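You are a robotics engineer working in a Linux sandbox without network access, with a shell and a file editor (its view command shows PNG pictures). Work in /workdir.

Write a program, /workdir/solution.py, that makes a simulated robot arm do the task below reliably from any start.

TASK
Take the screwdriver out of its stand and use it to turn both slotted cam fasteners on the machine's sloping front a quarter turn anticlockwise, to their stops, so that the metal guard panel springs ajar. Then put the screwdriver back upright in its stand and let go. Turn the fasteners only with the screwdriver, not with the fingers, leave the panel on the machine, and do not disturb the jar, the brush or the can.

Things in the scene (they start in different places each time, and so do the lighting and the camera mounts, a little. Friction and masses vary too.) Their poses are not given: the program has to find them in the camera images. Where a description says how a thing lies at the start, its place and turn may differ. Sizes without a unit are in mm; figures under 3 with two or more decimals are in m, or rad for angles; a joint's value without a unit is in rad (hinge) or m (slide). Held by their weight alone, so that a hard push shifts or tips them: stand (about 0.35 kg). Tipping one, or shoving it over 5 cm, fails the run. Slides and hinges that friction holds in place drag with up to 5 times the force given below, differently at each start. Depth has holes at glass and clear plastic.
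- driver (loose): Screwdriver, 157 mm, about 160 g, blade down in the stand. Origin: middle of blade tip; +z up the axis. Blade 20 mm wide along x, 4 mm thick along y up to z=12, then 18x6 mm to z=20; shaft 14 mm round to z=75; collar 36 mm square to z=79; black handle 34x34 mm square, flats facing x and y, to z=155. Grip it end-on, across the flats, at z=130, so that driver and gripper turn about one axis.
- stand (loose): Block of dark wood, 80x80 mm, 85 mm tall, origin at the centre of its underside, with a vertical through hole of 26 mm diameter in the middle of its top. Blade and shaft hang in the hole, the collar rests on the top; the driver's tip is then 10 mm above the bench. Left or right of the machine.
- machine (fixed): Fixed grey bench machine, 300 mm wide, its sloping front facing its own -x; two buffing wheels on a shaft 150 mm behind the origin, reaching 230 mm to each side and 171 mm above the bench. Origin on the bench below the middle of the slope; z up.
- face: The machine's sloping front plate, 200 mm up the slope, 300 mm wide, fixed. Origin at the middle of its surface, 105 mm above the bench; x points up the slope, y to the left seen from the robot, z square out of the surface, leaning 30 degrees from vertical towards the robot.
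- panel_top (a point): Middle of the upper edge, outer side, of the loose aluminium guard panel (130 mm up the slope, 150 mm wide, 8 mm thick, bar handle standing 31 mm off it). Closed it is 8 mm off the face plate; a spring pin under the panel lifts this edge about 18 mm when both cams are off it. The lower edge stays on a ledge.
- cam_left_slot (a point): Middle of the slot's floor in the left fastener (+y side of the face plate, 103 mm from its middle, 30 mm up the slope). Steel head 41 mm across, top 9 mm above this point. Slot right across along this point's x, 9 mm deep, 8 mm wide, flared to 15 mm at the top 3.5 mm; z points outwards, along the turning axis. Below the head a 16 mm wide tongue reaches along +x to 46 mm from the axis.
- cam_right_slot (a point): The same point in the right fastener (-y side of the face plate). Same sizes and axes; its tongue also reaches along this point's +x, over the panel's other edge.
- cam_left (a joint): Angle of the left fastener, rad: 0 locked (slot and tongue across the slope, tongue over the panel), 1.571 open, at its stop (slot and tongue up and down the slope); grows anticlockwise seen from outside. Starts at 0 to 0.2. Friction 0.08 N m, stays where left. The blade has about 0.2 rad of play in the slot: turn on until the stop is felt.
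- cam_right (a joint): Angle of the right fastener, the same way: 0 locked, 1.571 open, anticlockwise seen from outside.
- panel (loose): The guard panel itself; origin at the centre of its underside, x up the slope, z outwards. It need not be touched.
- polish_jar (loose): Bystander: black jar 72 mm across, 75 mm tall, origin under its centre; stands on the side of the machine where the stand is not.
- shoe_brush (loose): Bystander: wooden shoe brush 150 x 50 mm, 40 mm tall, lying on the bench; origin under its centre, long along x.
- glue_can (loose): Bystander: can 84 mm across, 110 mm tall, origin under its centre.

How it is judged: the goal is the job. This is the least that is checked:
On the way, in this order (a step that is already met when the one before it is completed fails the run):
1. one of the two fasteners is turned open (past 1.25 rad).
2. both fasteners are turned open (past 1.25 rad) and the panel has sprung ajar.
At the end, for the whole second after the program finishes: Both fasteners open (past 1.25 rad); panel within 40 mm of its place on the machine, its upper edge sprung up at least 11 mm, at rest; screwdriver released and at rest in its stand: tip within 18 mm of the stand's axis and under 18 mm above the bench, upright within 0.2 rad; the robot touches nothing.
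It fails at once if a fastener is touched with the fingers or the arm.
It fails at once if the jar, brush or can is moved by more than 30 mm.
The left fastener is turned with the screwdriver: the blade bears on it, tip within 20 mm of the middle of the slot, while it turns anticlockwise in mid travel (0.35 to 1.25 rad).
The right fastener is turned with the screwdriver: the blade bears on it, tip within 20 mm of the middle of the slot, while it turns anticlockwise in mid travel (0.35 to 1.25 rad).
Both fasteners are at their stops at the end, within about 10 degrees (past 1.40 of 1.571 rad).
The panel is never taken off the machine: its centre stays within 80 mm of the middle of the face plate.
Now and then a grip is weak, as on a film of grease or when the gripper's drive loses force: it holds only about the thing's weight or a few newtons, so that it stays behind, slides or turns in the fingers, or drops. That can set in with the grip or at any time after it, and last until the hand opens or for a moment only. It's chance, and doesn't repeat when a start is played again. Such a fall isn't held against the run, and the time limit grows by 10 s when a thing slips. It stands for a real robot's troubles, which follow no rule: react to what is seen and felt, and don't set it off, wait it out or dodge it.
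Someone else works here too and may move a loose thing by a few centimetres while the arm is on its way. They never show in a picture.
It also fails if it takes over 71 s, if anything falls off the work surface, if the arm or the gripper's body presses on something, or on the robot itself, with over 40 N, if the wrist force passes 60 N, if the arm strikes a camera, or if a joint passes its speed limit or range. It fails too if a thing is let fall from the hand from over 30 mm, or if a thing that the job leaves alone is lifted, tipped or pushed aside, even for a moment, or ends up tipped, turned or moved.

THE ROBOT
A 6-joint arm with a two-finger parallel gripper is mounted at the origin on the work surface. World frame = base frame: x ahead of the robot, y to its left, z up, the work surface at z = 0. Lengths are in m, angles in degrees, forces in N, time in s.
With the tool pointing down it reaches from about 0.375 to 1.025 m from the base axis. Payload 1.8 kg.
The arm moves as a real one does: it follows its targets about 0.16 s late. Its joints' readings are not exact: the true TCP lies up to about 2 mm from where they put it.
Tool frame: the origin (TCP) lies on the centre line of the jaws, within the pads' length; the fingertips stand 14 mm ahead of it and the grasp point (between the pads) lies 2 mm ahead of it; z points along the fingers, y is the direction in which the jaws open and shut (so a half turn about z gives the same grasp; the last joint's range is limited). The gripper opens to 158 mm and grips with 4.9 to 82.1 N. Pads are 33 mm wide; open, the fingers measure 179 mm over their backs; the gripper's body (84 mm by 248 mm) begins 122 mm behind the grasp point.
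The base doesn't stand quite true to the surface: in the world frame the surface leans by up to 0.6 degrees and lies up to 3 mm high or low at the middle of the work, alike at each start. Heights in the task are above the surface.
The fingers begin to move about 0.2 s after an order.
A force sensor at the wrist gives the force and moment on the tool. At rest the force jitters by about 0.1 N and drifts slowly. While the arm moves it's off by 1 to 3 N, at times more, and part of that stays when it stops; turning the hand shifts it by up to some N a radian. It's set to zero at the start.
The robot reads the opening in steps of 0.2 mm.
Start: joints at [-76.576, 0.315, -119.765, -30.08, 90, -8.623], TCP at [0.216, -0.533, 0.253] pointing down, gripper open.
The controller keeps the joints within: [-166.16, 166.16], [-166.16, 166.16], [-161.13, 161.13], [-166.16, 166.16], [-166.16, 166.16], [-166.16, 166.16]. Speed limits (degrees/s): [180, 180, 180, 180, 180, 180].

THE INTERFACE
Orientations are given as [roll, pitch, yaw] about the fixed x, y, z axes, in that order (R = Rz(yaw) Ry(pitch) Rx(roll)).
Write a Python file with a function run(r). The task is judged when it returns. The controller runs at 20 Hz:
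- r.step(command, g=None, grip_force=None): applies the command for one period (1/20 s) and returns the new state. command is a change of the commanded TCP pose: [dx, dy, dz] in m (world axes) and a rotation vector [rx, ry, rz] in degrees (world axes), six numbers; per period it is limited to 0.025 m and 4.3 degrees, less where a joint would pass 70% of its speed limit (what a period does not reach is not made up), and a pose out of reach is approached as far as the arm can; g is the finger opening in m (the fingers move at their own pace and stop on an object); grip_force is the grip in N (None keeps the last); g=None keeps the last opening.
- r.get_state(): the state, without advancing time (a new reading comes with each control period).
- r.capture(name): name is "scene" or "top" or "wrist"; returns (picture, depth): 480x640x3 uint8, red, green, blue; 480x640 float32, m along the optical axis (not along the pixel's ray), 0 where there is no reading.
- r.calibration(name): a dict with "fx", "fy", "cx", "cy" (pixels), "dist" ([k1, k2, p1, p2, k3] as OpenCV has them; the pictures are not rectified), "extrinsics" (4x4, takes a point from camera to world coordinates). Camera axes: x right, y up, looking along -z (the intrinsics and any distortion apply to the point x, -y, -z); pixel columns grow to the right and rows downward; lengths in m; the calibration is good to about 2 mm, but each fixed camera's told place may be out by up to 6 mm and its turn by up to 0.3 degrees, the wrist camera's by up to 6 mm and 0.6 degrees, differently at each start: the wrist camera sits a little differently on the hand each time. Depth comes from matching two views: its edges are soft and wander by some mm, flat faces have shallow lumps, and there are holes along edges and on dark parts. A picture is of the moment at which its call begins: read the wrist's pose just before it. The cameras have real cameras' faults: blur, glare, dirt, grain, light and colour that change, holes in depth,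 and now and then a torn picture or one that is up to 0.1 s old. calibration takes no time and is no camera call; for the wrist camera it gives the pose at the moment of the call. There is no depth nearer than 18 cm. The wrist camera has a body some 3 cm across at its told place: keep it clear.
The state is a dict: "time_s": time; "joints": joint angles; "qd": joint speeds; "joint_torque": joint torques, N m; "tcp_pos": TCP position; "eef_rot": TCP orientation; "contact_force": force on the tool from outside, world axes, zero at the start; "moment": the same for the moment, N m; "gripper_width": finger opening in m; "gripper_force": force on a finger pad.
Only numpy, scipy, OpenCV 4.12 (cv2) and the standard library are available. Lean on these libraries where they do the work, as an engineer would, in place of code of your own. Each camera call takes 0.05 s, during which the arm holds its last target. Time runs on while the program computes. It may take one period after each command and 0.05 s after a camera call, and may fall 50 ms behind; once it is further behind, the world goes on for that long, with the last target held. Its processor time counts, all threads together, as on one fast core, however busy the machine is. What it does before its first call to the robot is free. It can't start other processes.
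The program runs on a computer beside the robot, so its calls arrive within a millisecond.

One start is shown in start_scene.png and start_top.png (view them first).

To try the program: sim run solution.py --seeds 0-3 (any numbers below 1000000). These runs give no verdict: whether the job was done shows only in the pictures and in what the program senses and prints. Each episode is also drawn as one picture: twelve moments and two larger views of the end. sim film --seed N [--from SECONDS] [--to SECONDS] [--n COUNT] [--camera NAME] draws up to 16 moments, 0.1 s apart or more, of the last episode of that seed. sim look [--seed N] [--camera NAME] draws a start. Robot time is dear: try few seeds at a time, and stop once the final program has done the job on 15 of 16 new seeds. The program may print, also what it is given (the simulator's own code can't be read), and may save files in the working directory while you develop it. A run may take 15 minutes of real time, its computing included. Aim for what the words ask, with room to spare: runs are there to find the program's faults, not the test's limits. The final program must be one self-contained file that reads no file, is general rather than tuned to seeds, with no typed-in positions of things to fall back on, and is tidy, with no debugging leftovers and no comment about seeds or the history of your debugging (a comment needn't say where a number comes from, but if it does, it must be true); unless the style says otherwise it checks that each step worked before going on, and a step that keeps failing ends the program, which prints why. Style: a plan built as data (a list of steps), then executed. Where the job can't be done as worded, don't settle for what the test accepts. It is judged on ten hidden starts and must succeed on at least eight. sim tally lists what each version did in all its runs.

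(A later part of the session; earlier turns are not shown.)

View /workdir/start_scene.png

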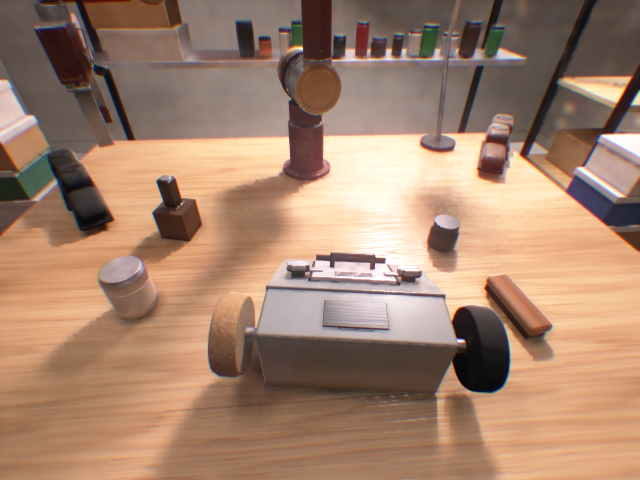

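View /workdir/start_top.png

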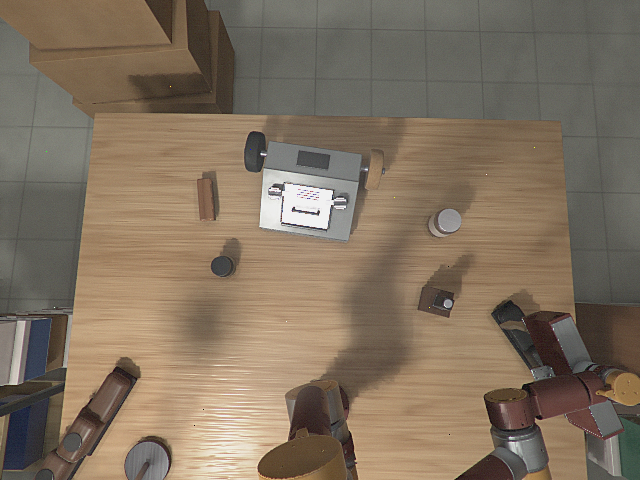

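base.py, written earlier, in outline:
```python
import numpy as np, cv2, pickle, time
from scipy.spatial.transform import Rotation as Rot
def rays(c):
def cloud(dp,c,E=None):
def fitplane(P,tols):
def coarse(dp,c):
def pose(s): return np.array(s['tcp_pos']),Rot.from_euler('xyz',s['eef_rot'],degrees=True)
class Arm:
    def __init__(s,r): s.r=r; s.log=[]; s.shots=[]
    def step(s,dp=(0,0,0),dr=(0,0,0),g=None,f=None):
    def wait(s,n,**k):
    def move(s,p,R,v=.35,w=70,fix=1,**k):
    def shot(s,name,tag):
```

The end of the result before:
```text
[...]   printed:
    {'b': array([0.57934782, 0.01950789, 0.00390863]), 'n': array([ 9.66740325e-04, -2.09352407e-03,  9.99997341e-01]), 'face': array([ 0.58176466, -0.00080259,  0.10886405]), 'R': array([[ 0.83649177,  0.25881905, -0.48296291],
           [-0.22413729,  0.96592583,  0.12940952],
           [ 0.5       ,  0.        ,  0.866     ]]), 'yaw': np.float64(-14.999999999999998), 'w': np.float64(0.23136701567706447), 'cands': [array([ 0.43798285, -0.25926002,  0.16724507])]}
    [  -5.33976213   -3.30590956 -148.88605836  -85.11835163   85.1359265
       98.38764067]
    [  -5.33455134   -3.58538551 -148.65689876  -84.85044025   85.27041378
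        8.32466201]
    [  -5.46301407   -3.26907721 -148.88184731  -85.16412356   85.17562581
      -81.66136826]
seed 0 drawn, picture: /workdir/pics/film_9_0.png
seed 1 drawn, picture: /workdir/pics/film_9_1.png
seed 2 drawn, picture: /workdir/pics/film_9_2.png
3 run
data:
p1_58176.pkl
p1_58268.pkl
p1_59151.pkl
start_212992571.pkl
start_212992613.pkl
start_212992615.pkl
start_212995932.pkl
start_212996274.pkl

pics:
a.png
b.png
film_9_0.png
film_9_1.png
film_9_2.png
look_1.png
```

```bash
cd /workdir; cat > v1.py <<'E'
from base import *
import glob
for k,f in enumerate(sorted(glob.glob('data/p1_*'))):
    S,log,C=pickle.load(open(f,'rb'))
    S=[s for s in S if s[1]=='wrist']
    rows=[]
    for s in S:
        P=cloud(s[3],s[4])
        h=((P-C['face'])@C['R'][:,2]+.01)/.05 if 'face' in s[0] else P[...,2]/.18
        z=cv2.applyColorMap(np.clip(h*255,0,255).astype(np.uint8),cv2.COLORMAP_TURBO);z[s[3]==0]=0
        rows.append(np.vstack([s[2][...,::-1],z]))
    cv2.imwrite('pics/f%d.png'%k,np.hstack(rows[1:4]));cv2.imwrite('pics/d%d.png'%k,np.hstack(rows[5:]))
E
python3 v1.py
```

View /workdir/pics/f0.png

View /workdir/pics/d0.png

View /workdir/pics/film_9_0.png

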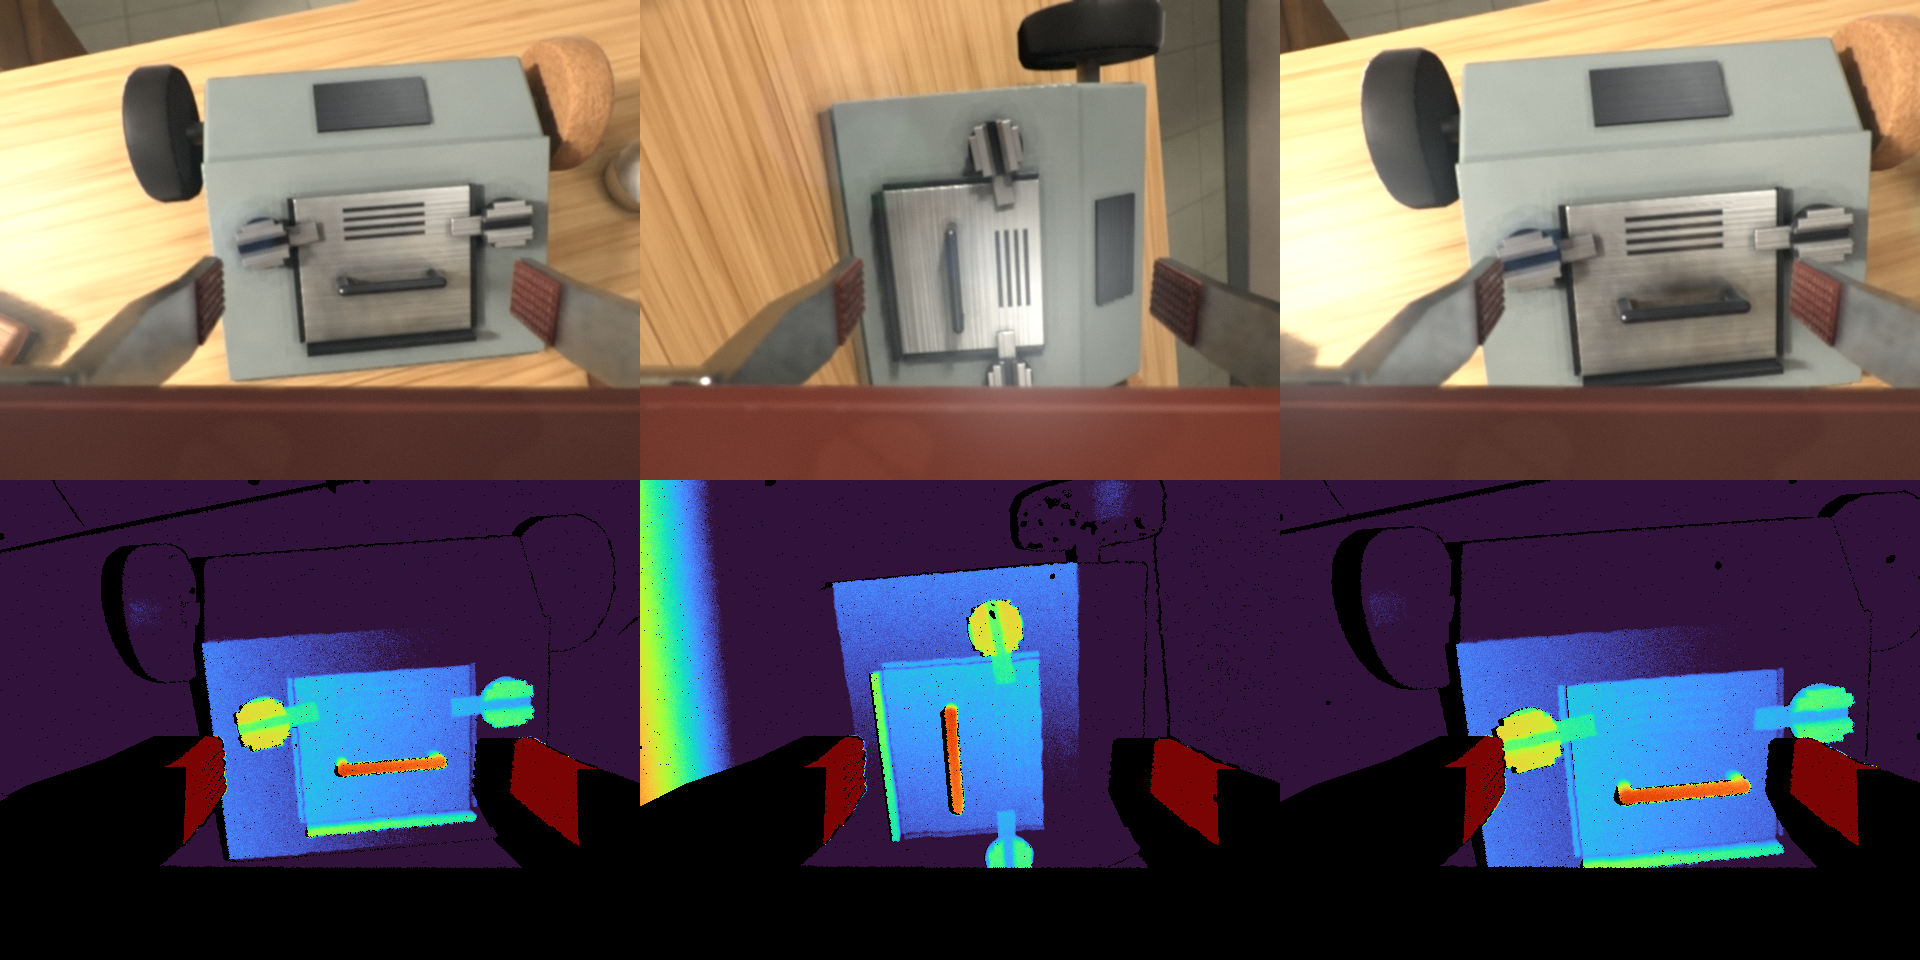

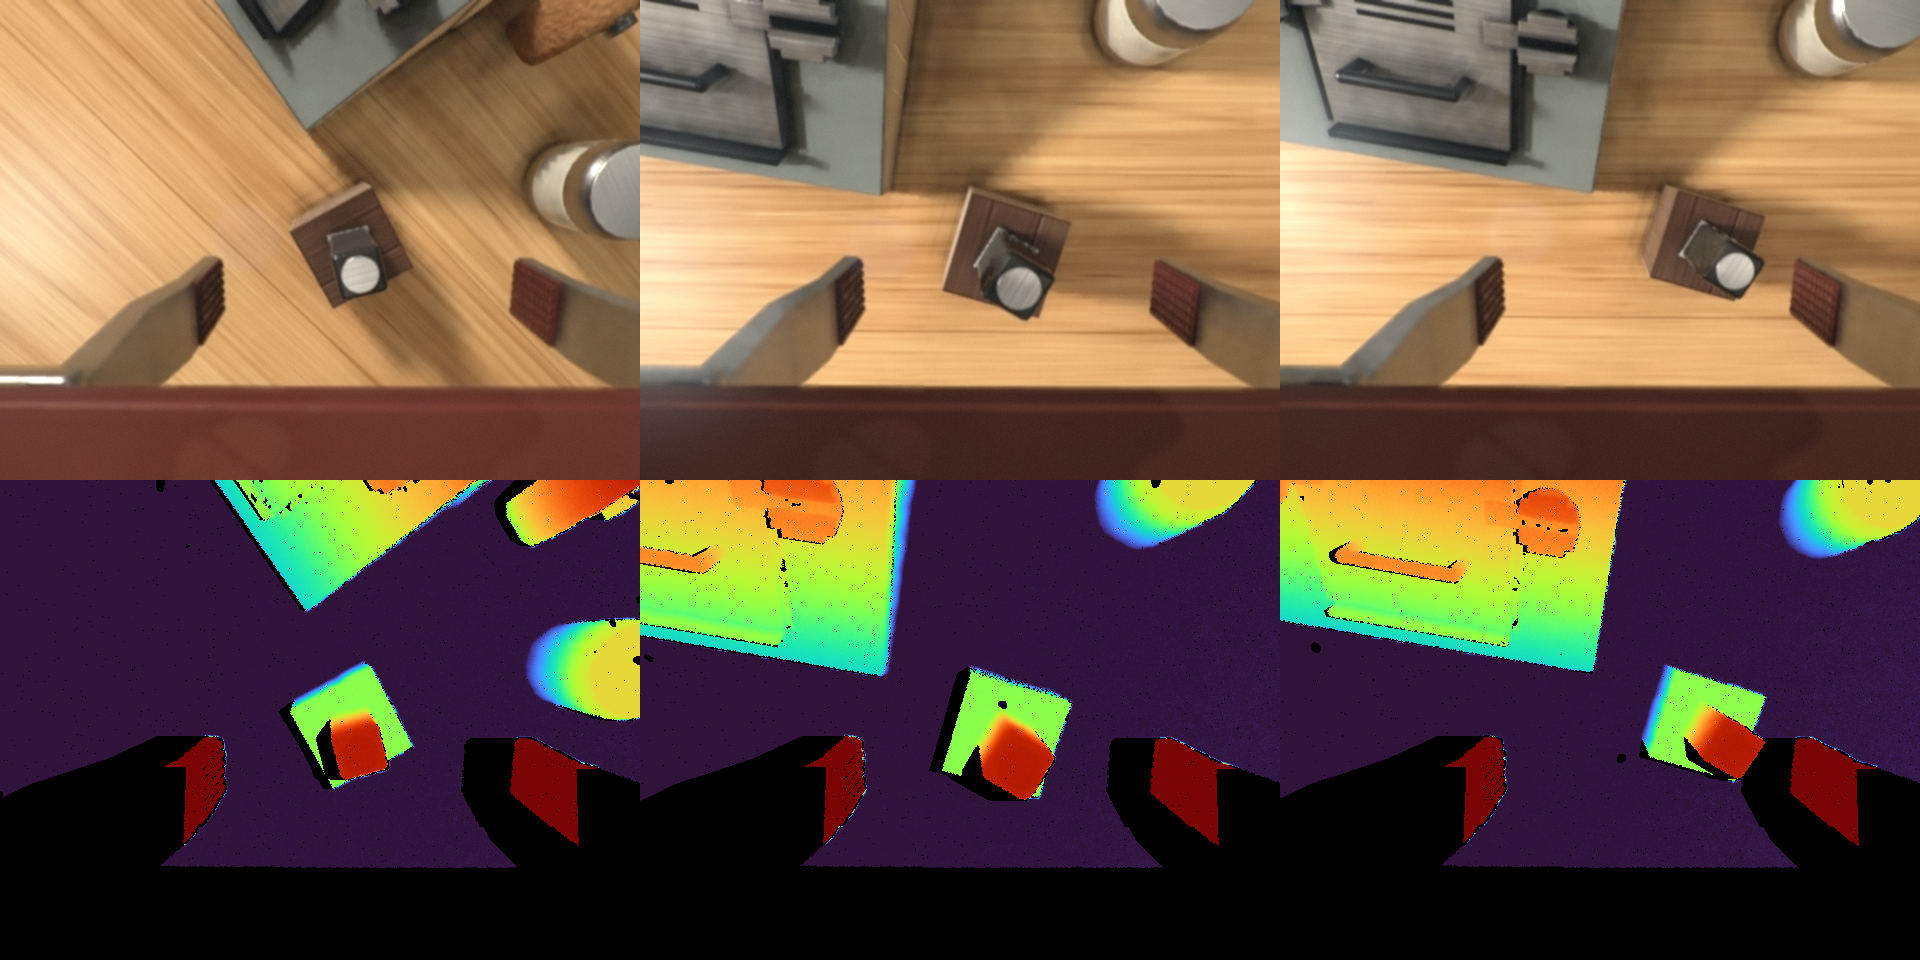

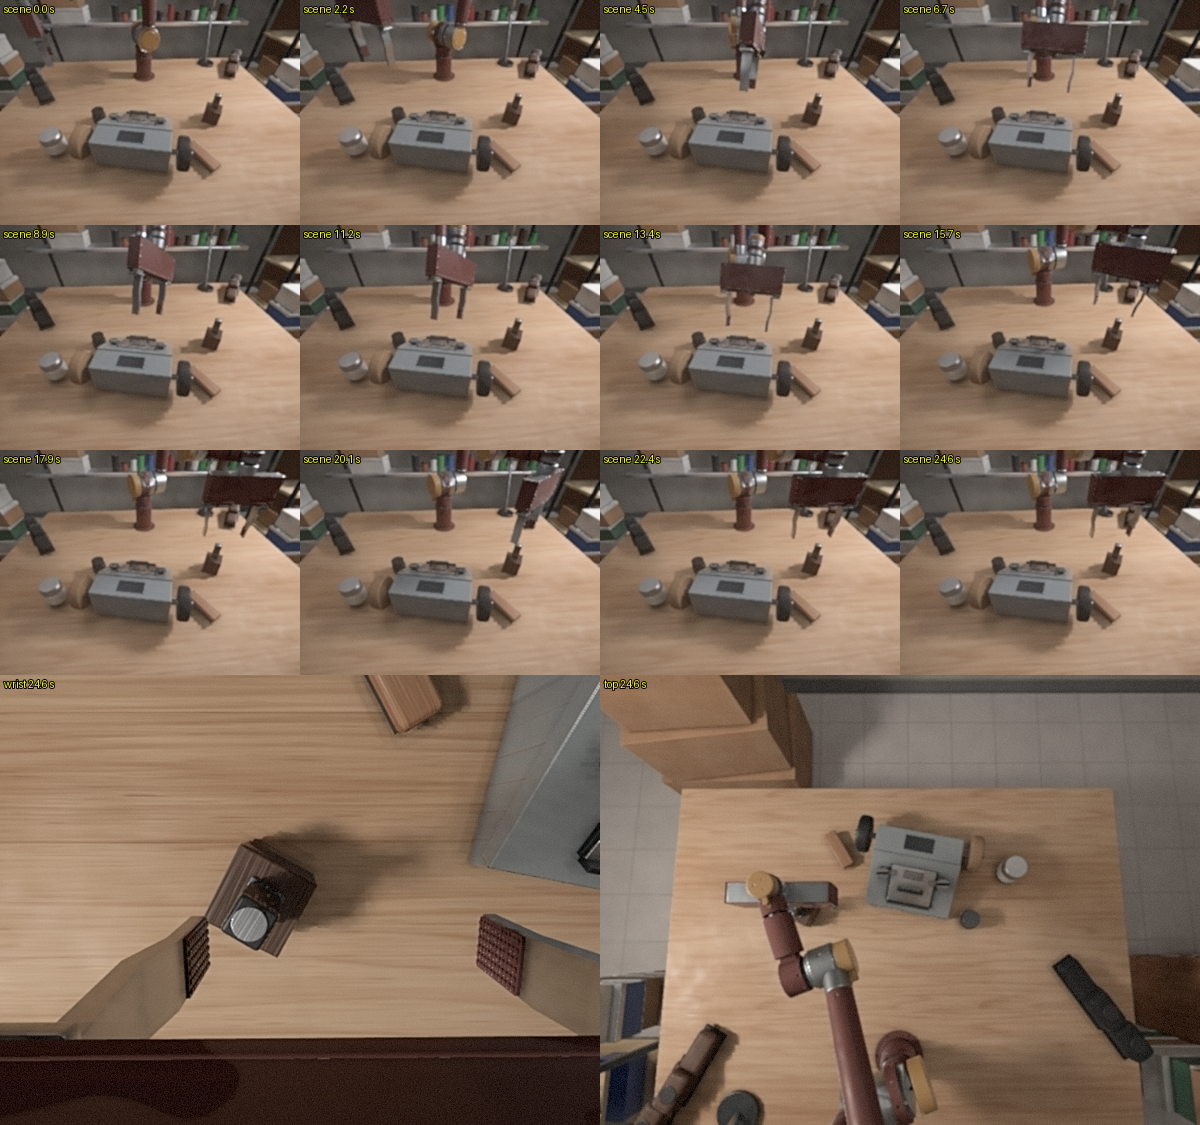

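```bash
cd /workdir; cat > t2.py <<'E'
from base import *
import glob
from scipy.optimize import least_squares
np.set_printoptions(precision=4,suppress=True,linewidth=200)
D=[pickle.load(open(f,'rb')) for f in sorted(glob.glob('data/p1_*'))]
log=D[0][1]
p0,R0=pose(D[0][0][0][5]); cp=p0.copy(); cR=R0
for i,(d,s) in enumerate(log[:210]):
    cp=cp+d[:3]; cR=Rot.from_rotvec(d[3:])*cR; p,R=pose(s)
    if i>25 and (i<125): print(i,round(s['time_s'],2),(d[:3]*1e3).round(1),((p-cp)*1e3).round(2),np.degrees((R*cR.inv()).as_rotvec()).round(2),s['contact_force'].round(2),s['moment'].round(3))
# kinematics: product of exponentials, standard layout
S=[s for d in D for _,s in d[1][::6]]
q=np.radians([s['joints'] for s in S]); P=np.array([s['tcp_pos'] for s in S])
def fk(x,q):
    d1,a2,a3,d4,d5,d6=x
    out=[]
    for j in q:
        R1=Rot.from_euler('z',j[0]); e=np.array([-a2*np.sin(j[1])-a3*np.sin(j[1]-j[2])*1,0,d1+a2*np.cos(j[1])+a3*np.cos(j[1]-j[2])])
        out.append(e)
    return np.array(out)
Rs=Rot.from_euler('xyz',[s['eef_rot'] for s in S],degrees=True)
z=Rs.as_matrix()[:,:,2]
A=[];b=[]
for j,p,zz in zip(q,P,z):
    R1=Rot.from_euler('z',j[0]).as_matrix(); t=[j[1],j[1]-j[2],j[1]-j[2]+j[3]]
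    cols=[np.array([0,0,1.])]+[R1@[np.sin(a),0,np.cos(a)] for a in t]+[R1@[0,1,0],zz]
    A.append(np.array(cols).T);b.append(p)
A=np.vstack(A);b=np.hstack(b);x=np.linalg.lstsq(A,b,rcond=None)[0];print(x,abs(A@x-b).max())
E
python3 t2.py
cat > v2.py <<'E'
from base import *
import glob
np.set_printoptions(precision=4,suppress=True,linewidth=200)
rows=[]
for k,f in enumerate(sorted(glob.glob('data/p1_*'))):
    S,log,C=pickle.load(open(f,'rb'))
    for s in S:
        if 'face' not in s[0]: continue
        P=cloud(s[3],s[4]); L=(P-C['face'])@C['R']; ok=(s[3]>0)&(abs(L[...,0])<.09)&(abs(L[...,1])<.135)&(abs(L[...,2])<.05)
        m=ok&((L[...,0]>.078)|((abs(L[...,1])>.1)&(L[...,0]<-.01)))
        c,n,keep=fitplane(P[m],[.005,.003,.002]); H=(P-c)@n
        h,e=np.histogram(H[ok],np.arange(-.002,.045,.001)); print(s[0],n,np.degrees(np.arccos(n[2])),(C['face']-c)@n,H[m][keep].std())
        if s[0]=='face0':
            print(h)
            im=s[2][160:300,200:580,::-1];z=cv2.applyColorMap(np.clip(H/.035*255,0,255).astype(np.uint8),cv2.COLORMAP_TURBO);z[s[3]==0]=0
            rows.append(cv2.resize(np.hstack([im,z[160:300,200:580]]),None,fx=2.5,fy=2.5,interpolation=cv2.INTER_NEAREST))
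cv2.imwrite('pics/a.png',np.vstack(rows))
E
python3 v2.py
```

View /workdir/pics/a.png

```text
26 1.45 [2.2 2.5 0.9] [-12.25 -14.01  -2.13] [-0.37 -0.4  -1.69] [ 0.85  1.34 -1.73] [ 0.123 -0.053  0.003]
27 1.5 [0.8 0.9 0.3] [-8.37 -9.55 -0.55] [-0.37 -0.42 -1.08] [ 1.37  0.16 -0.96] [ 0.156 -0.033  0.01 ]
28 1.55 [0. 0. 0.] [-4.82 -5.79  1.01] [-0.38 -0.44 -0.56] [ 1.13  1.56 -0.77] [ 0.158 -0.1   -0.003]
29 1.6 [0. 0. 0.] [-2.62 -3.72  2.3 ] [-0.42 -0.46 -0.25] [ 0.63  1.36 -0.26] [ 0.105 -0.033  0.006]
30 1.65 [0. 0. 0.] [-1.33 -2.76  3.29] [-0.47 -0.48 -0.09] [0.05 0.37 0.11] [ 0.075 -0.017  0.006]
31 1.7 [0. 0. 0.] [-0.69 -2.38  3.86] [-0.49 -0.5  -0.03] [ 0.12 -0.1  -0.13] [ 0.063  0.018 -0.007]
32 1.75 [0. 0. 0.] [-0.46 -2.24  4.13] [-0.5  -0.49 -0.01] [-0.25 -0.12 -0.26] [ 0.052  0.025 -0.008]
33 1.8 [0. 0. 0.] [-0.32 -2.23  4.34] [-0.51 -0.5  -0.01] [-0.31  0.02 -0.24] [0.062 0.003 0.002]
34 1.85 [0. 0. 0.] [-0.24 -2.32  4.55] [-0.52 -0.51 -0.02] [-0.18 -0.03 -0.41] [0.045 0.031 0.008]
35 1.9 [0. 0. 0.] [-0.15 -2.41  4.75] [-0.53 -0.52 -0.02] [-0.32 -0.16  0.17] [0.038 0.004 0.012]
36 1.95 [ 0.3  0.8 -0.2] [-0.38 -3.31  5.12] [-0.57 -0.45  0.15] [-0.53 -0.05 -0.14] [ 0.025  0.018 -0.007]
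37 2.0 [ 0.9  2.5 -0.6] [-1.23 -5.79  5.82] [-0.68 -0.21  0.64] [-0.49  0.03 -0.27] [ 0.02   0.033 -0.006]
38 2.05 [ 1.5  4.  -1. ] [-2.35 -9.3   6.78] [-0.78  0.14  1.32] [-0.31 -0.8  -0.08] [-0.005  0.072 -0.001]
39 2.1 [ 2.   5.4 -1.4] [ -3.25 -13.45   8.12] [-0.87  0.54  2.11] [ 0.02 -0.55 -0.5 ] [-0.032  0.063  0.008]
40 2.15 [ 2.5  6.7 -1.7] [ -4.38 -17.67   9.38] [-0.95  0.97  2.91] [-0.02 -1.51  0.42] [-0.089 -0.009  0.008]
41 2.2 [ 2.9  7.9 -2. ] [ -6.03 -21.3    9.8 ] [-1.05  1.42  3.73] [-0.65  0.41 -0.83] [-0.066  0.083  0.004]
42 2.25 [ 3.3  9.  -2.3] [ -7.33 -24.64  10.24] [-1.14  1.8   4.51] [-1.05 -1.52  0.18] [-0.032  0.061  0.008]
43 2.3 [ 3.7 10.  -2.6] [ -8.67 -28.2   11.06] [-1.3   2.17  5.22] [ 1.16 -0.94 -0.06] [-0.076  0.122  0.021]
44 2.35 [ 4.  10.9 -2.8] [ -9.62 -31.4   12.04] [-1.46  2.46  5.88] [0.05 0.3  0.52] [-0.072  0.109  0.003]
45 2.4 [ 4.3 11.7 -3. ] [-10.54 -34.29  12.89] [-1.61  2.74  6.48] [-2.36  0.    0.46] [-0.071  0.139  0.007]
46 2.45 [ 4.5 12.4 -3.2] [-11.43 -36.89  13.58] [-1.75  3.02  7.  ] [-1.23 -1.12 -0.11] [-0.078  0.165  0.001]
47 2.5 [ 4.7 13.  -3.3] [-12.17 -39.15  14.17] [-1.87  3.26  7.46] [-0.24 -1.06  0.13] [-0.073  0.196  0.006]
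48 2.55 [ 4.9 13.4 -3.5] [-12.78 -41.11  14.71] [-1.99  3.47  7.84] [-1.77 -1.33  1.57] [-0.052  0.235 -0.001]
49 2.6 [ 5.  13.8 -3.6] [-13.25 -42.8   15.18] [-2.1   3.66  8.16] [ 0.26 -0.21  0.54] [-0.069  0.253 -0.006]
50 2.65 [ 5.1 14.1 -3.6] [-13.59 -44.17  15.57] [-2.19  3.82  8.41] [-0.24  0.01 -1.21] [-0.049  0.307 -0.01 ]
51 2.7 [ 5.2 14.2 -3.7] [-13.81 -45.23  15.85] [-2.27  3.95  8.59] [-1.23 -0.98 -0.78] [-0.039  0.339 -0.001]
52 2.75 [ 5.2 14.3 -3.7] [-13.9  -45.97  16.04] [-2.33  4.06  8.71] [-0.66  0.92 -2.34] [-0.03   0.398  0.007]
53 2.8 [ 5.2 14.2 -3.7] [-13.85 -46.39  16.14] [-2.38  4.13  8.76] [-1.61 -0.9  -3.05] [-0.036  0.402  0.009]
54 2.85 [ 5.1 14.1 -3.6] [-13.68 -46.47  16.15] [-2.41  4.18  8.74] [-1.69  0.81 -0.16] [-0.019  0.45   0.   ]
55 2.9 [ 5.  13.8 -3.6] [-13.46 -46.14  16.16] [-2.4   4.18  8.66] [-1.66  1.58 -1.56] [-0.013  0.469 -0.007]
56 2.95 [ 4.9 13.4 -3.5] [-12.97 -44.85  17.24] [-2.36  3.98  8.55] [-1.45 -0.98  0.22] [ 0.024  0.638 -0.011]
57 3.0 [ 4.7 13.  -3.3] [-11.58 -43.41  18.7 ] [-2.34  3.7   8.42] [ 1.01 -0.    1.27] [0.158 0.469 0.045]
58 3.05 [ 4.5 12.4 -3.2] [-11.1  -42.84  18.76] [-2.37  3.62  8.1 ] [-0.07 -3.15  0.79] [-0.014  0.626 -0.031]
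59 3.1 [ 4.3 11.7 -3. ] [-10.52 -40.8   18.07] [-2.23  3.53  7.8 ] [ 0.38  1.2  -1.09] [0.14  0.655 0.016]
60 3.15 [ 4.  10.9 -2.8] [ -9.84 -38.74  17.39] [-2.12  3.4   7.41] [ 0.55 -0.68  1.  ] [0.128 0.697 0.02 ]
61 3.2 [ 3.7 10.  -2.6] [ -8.94 -36.5   16.8 ] [-2.    3.23  6.95] [-1.28 -0.95  0.62] [0.135 0.701 0.023]
62 3.25 [ 3.3  9.  -2.3] [ -7.9  -33.7   16.12] [-1.84  3.01  6.44] [-1.53  0.08 -0.02] [0.187 0.729 0.016]
63 3.3 [ 2.9  7.9 -2. ] [ -6.82 -30.68  15.28] [-1.68  2.78  5.85] [ 0.36 -1.69  0.26] [0.214 0.761 0.021]
64 3.35 [ 2.5  6.7 -1.7] [ -5.65 -27.29  14.32] [-1.5  2.5  5.2] [ 0.99 -1.03  1.11] [0.233 0.777 0.029]
65 3.4 [ 2.   5.4 -1.4] [ -4.36 -23.53  13.28] [-1.31  2.19  4.48] [-0.24  0.41  0.42] [0.254 0.79  0.039]
66 3.45 [ 1.5  4.  -1. ] [ -2.98 -19.48  12.17] [-1.12  1.85  3.7 ] [-0.49  1.77  0.17] [0.275 0.819 0.023]
67 3.5 [ 0.9  2.5 -0.6] [ -1.49 -15.09  10.96] [-0.92  1.47  2.84] [-0.37  1.32  0.18] [0.289 0.816 0.048]
68 3.55 [ 0.3  0.8 -0.2] [  0.11 -10.39   9.68] [-0.71  1.06  1.93] [ 0.77  1.39 -0.34] [0.309 0.849 0.043]
69 3.6 [0. 0. 0.] [ 1.48 -6.28  8.56] [-0.54  0.7   1.13] [-0.35  0.79  0.03] [0.332 0.846 0.058]
70 3.65 [0. 0. 0.] [ 2.36 -3.71  7.89] [-0.44  0.46  0.6 ] [ 0.04 -0.12 -0.42] [0.324 0.845 0.039]
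71 3.7 [0. 0. 0.] [ 2.85 -2.59  7.81] [-0.43  0.26  0.25] [ 0.05 -0.16  0.18] [0.283 0.838 0.029]
72 3.75 [0. 0. 0.] [ 2.87 -2.28  7.73] [-0.46  0.13  0.01] [-0.39  0.03  0.54] [0.243 0.82  0.014]
73 3.8 [0. 0. 0.] [ 2.5  -2.12  7.23] [-0.46  0.1  -0.13] [-0.19  0.31  0.64] [0.257 0.854 0.001]
74 3.85 [0. 0. 0.] [ 2.03 -2.17  6.62] [-0.48  0.12 -0.22] [-0.67 -0.06  0.69] [0.248 0.879 0.01 ]
75 3.9 [0. 0. 0.] [ 1.67 -2.26  6.13] [-0.48  0.14 -0.28] [-0.42  0.01  0.23] [ 0.228  0.856 -0.005]
76 3.95 [0. 0. 0.] [ 1.4  -2.33  5.76] [-0.49  0.15 -0.31] [-0.02 -0.01  0.26] [ 0.232  0.852 -0.006]
77 4.0 [-0.8 -0.  -0.5] [ 1.96 -2.36  5.94] [-0.46  0.1  -0.3 ] [0.   0.19 0.09] [ 0.234  0.859 -0.007]
78 4.05 [-0.8 -0.  -0.5] [ 2.5  -2.39  6.14] [-0.44  0.06 -0.28] [ 0.56 -0.54 -0.16] [0.232 0.796 0.019]
79 4.1 [0. 0. 0.] [ 2.04 -2.46  5.72] [-0.47  0.1  -0.31] [-0.01 -0.51  0.2 ] [0.233 0.833 0.018]
80 4.15 [0. 0. 0.] [ 1.44 -2.38  5.08] [-0.48  0.17 -0.32] [-0.74  0.    0.28] [ 0.258  0.846 -0.01 ]
81 4.2 [0. 0. 0.] [ 0.95 -2.37  4.53] [-0.5   0.23 -0.33] [-0.51 -0.12  0.04] [ 0.236  0.879 -0.002]
82 4.25 [0. 0. 0.] [ 0.74 -2.35  4.36] [-0.51  0.25 -0.34] [-0.3  -0.1   0.05] [ 0.238  0.862 -0.006]
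83 4.3 [0. 0. 0.] [ 0.68 -2.32  4.31] [-0.51  0.25 -0.34] [-0.07 -0.16  0.16] [0.244 0.844 0.001]
84 4.35 [0. 0. 0.] [ 0.62 -2.33  4.25] [-0.52  0.26 -0.34] [-0.29 -0.16  0.05] [ 0.239  0.845 -0.006]
85 4.4 [0. 0. 0.] [ 0.58 -2.3   4.21] [-0.52  0.26 -0.34] [-0.26 -0.1   0.04] [ 0.257  0.866 -0.013]
86 4.45 [0. 0. 0.] [ 0.56 -2.29  4.19] [-0.52  0.27 -0.34] [-0.11 -0.07  0.23] [ 0.23   0.854 -0.002]
87 4.55 [ 0. -0.  0.] [ 0.51 -2.27  4.14] [-0.44  0.25 -0.49] [-0.01 -0.1   0.18] [ 0.252  0.861 -0.008]
88 4.6 [ 0. -0.  0.] [ 0.49 -2.27  4.12] [-0.2   0.18 -0.93] [-0.08 -0.12  0.26] [0.233 0.838 0.012]
89 4.65 [ 0. -0.  0.] [ 0.48 -2.27  4.1 ] [ 0.19  0.07 -1.64] [ 0.02 -0.22  0.27] [0.257 0.841 0.004]
90 4.7 [ 0. -0.  0.] [ 0.46 -2.27  4.08] [ 0.54 -0.03 -2.28] [-0.18 -0.46  0.73] [0.246 0.866 0.01 ]
91 4.75 [ 0. -0.  0.] [ 0.45 -2.26  4.05] [ 0.92 -0.14 -2.96] [ 0.21 -0.18  0.25] [ 0.235  0.829 -0.003]
92 4.8 [ 0. -0.  0.] [ 0.43 -2.26  4.02] [ 1.29 -0.26 -3.64] [ 0.21  0.19 -0.21] [ 0.255  0.84  -0.021]
93 4.85 [ 0. -0.  0.] [ 0.42 -2.25  3.99] [ 1.66 -0.37 -4.32] [-0.04  0.44 -0.37] [ 0.251  0.846 -0.002]
94 4.9 [ 0. -0.  0.] [ 0.4  -2.25  3.95] [ 2.02 -0.49 -4.97] [-0.19 -0.41  0.  ] [0.238 0.838 0.001]
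95 4.95 [ 0. -0.  0.] [ 0.37 -2.25  3.91] [ 2.35 -0.6  -5.58] [-0.27 -0.21 -0.49] [ 0.245  0.844 -0.023]
96 5.0 [ 0. -0.  0.] [ 0.35 -2.25  3.87] [ 2.66 -0.71 -6.15] [-0.8  -0.61 -1.79] [0.254 0.835 0.003]
97 5.05 [ 0. -0.  0.] [ 0.32 -2.24  3.82] [ 2.94 -0.81 -6.66] [-0.94 -0.02 -0.44] [ 0.245  0.843 -0.006]
98 5.1 [ 0.  -0.   0.1] [ 0.29 -2.24  3.77] [ 3.2  -0.91 -7.14] [ 0.8  -0.96 -1.2 ] [0.258 0.845 0.005]
99 5.15 [ 0.  -0.   0.1] [ 0.27 -2.24  3.71] [ 3.43 -1.   -7.56] [-0.86 -0.98 -0.46] [ 0.254  0.83  -0.005]
100 5.2 [ 0.  -0.   0.1] [ 0.24 -2.24  3.66] [ 3.64 -1.08 -7.94] [ 0.25 -0.31 -1.24] [0.242 0.846 0.008]
101 5.25 [ 0.  -0.   0.1] [ 0.2  -2.23  3.6 ] [ 3.82 -1.17 -8.27] [0.64 0.4  0.35] [0.262 0.834 0.   ]
102 5.3 [ 0.  -0.   0.1] [ 0.17 -2.23  3.54] [ 3.98 -1.24 -8.55] [-0.39  0.21 -1.05] [0.248 0.85  0.022]
103 5.35 [ 0.  -0.   0.1] [ 0.14 -2.23  3.49] [ 4.11 -1.31 -8.78] [ 0.07  0.15 -0.74] [0.247 0.842 0.009]
104 5.4 [ 0.  -0.   0.1] [ 0.11 -2.23  3.42] [ 4.22 -1.37 -8.97] [-0.67  1.43 -0.05] [0.244 0.842 0.016]
105 5.45 [ 0.  -0.   0.1] [ 0.08 -2.23  3.36] [ 4.31 -1.43 -9.1 ] [-0.59 -0.55 -0.03] [ 0.251  0.833 -0.001]
106 5.5 [ 0.  -0.   0.1] [ 0.04 -2.22  3.3 ] [ 4.37 -1.48 -9.19] [-1.79 -0.16 -0.14] [ 0.248  0.836 -0.   ]
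107 5.55 [ 0.  -0.   0.1] [ 0.01 -2.22  3.24] [ 4.41 -1.52 -9.23] [-1.12  0.35  0.28] [0.232 0.83  0.006]
108 5.6 [ 0.  -0.   0.1] [-0.02 -2.22  3.18] [ 4.42 -1.55 -9.22] [-0.57  1.42  0.8 ] [0.238 0.836 0.015]
109 5.65 [ 0.  -0.   0.1] [-0.05 -2.22  3.13] [ 4.4  -1.57 -9.17] [-0.5   0.49 -0.47] [ 0.247  0.848 -0.004]
110 5.7 [ 0.  -0.   0.1] [-0.09 -2.22  3.06] [ 4.37 -1.59 -9.06] [ 0.51  0.04 -0.01] [ 0.236  0.853 -0.002]
111 5.75 [ 0.  -0.   0.1] [-0.12 -2.21  3.01] [ 4.3  -1.6  -8.91] [ 0.71 -0.47  0.14] [0.235 0.836 0.008]
112 5.8 [ 0.  -0.   0.1] [-0.15 -2.21  2.95] [ 4.22 -1.6  -8.71] [ 0.49  0.07 -0.32] [0.245 0.834 0.008]
113 5.85 [ 0.  -0.   0.1] [-0.18 -2.21  2.9 ] [ 4.1  -1.59 -8.46] [-0.66 -0.97  0.34] [ 0.229  0.835 -0.006]
114 5.9 [ 0.  -0.   0.1] [-0.2  -2.21  2.85] [ 3.96 -1.57 -8.17] [ 0.67 -1.48  0.31] [0.258 0.836 0.012]
115 5.95 [ 0. -0.  0.] [-0.23 -2.2   2.8 ] [ 3.8  -1.54 -7.83] [-0.68 -0.27 -0.54] [ 0.249  0.83  -0.001]
116 6.0 [ 0. -0.  0.] [-0.25 -2.2   2.75] [ 3.61 -1.5  -7.44] [-0.39 -0.57 -0.2 ] [0.233 0.83  0.   ]
117 6.05 [ 0. -0.  0.] [-0.28 -2.2   2.71] [ 3.39 -1.46 -7.  ] [-1.24  0.41  1.38] [ 0.243  0.826 -0.004]
118 6.1 [ 0. -0.  0.] [-0.3  -2.2   2.67] [ 3.15 -1.4  -6.52] [-0.63  0.16 -0.27] [ 0.234  0.83  -0.001]
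119 6.15 [ 0. -0.  0.] [-0.32 -2.2   2.64] [ 2.88 -1.33 -5.99] [-0.35  0.99 -0.1 ] [ 0.245  0.838 -0.003]
120 6.2 [ 0. -0.  0.] [-0.33 -2.19  2.61] [ 2.58 -1.26 -5.42] [ 0.29  0.62 -0.4 ] [0.234 0.834 0.022]
121 6.25 [ 0. -0.  0.] [-0.34 -2.19  2.59] [ 2.25 -1.18 -4.8 ] [-0.37 -0.88  0.41] [0.239 0.842 0.013]
122 6.3 [ 0. -0.  0.] [-0.35 -2.19  2.57] [ 1.9  -1.09 -4.13] [ 0.72 -0.13 -0.11] [0.243 0.822 0.013]
123 6.35 [ 0. -0.  0.] [-0.36 -2.2   2.55] [ 1.52 -0.99 -3.42] [-0.18  1.55  0.12] [0.242 0.817 0.004]
124 6.4 [ 0. -0.  0.] [-0.37 -2.19  2.54] [ 1.11 -0.88 -2.67] [-0.58 -0.31 -0.33] [ 0.242  0.849 -0.005]
[0.3041 0.4517 0.423  0.2    0.0862 0.2913] 5.551115123125783e-16
face-90 [-0.4885  0.0808  0.8688] 29.68170870448445 0.00763102218514381 0.0007828812122490931
face0 [-0.4891  0.086   0.868 ] 29.77431171985922 0.007297289861623354 0.0007868965384986314
[2431 8312 7522 1983  449  330  366  648 1802 5534 8565 5426 1470  315  367  657  714  525  278  278  459  567  342  254  435  840  616  127   26   17   13   19   13   29   25   23   37   61  125
  241  352  238   39    1    1    3]
face90 [-0.4953  0.0825  0.8648] 30.13911554853276 0.007449434656272241 0.0007633021754538086
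facenear [-0.4906  0.0854  0.8672] 29.86626603442219 0.007465986769620543 0.0007184065071967888
face-90 [-0.4993 -0.0981  0.8608] 30.588393338030254 0.002136196489277848 0.0008986574661812427
face0 [-0.4879 -0.0919  0.868 ] 29.769203238847282 0.0024654106645968783 0.0007808977581308652
[1939 7530 7462 1997  429  320  384  540 1344 5230 9729 6310 1526  296  341  660  753  523  288  262  361  565  438  345  552 1090  741  130   21    9   13   21   22   15   25   19   36   41   96
  211  360  316   54    2    1    0]
face90 [-0.4895 -0.0867  0.8677] 29.80866692793815 0.0029469548996279384 0.0007742212483030112
facenear [-0.488  -0.0923  0.8679] 29.782173665714385 0.002721836722050735 0.0007110270759285451
face-90 [-0.4963  0.0965  0.8628] 30.3684558612779 0.0026485414803602706 0.0007749165534582289
face0 [-0.4874  0.0881  0.8687] 29.6872304074937 0.0020058580191385914 0.0007768849193360596
[2747 8719 7490 1870  409  274  311  498 1844 6163 8841 5144 1235  265  378  680  721  494  309  291  435  618  330  245  476  874  529  101   13   18   20   25   20   14   27   32   44   63  112
  235  359  319   58    3    1    0]
face90 [-0.4815  0.0968  0.8711] 29.41790905551866 0.0018925851862620527 0.0007610970675999072
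facenear [-0.4862  0.0881  0.8694] 29.614334655879436 0.0020741415226027977 0.000747307628872952
```

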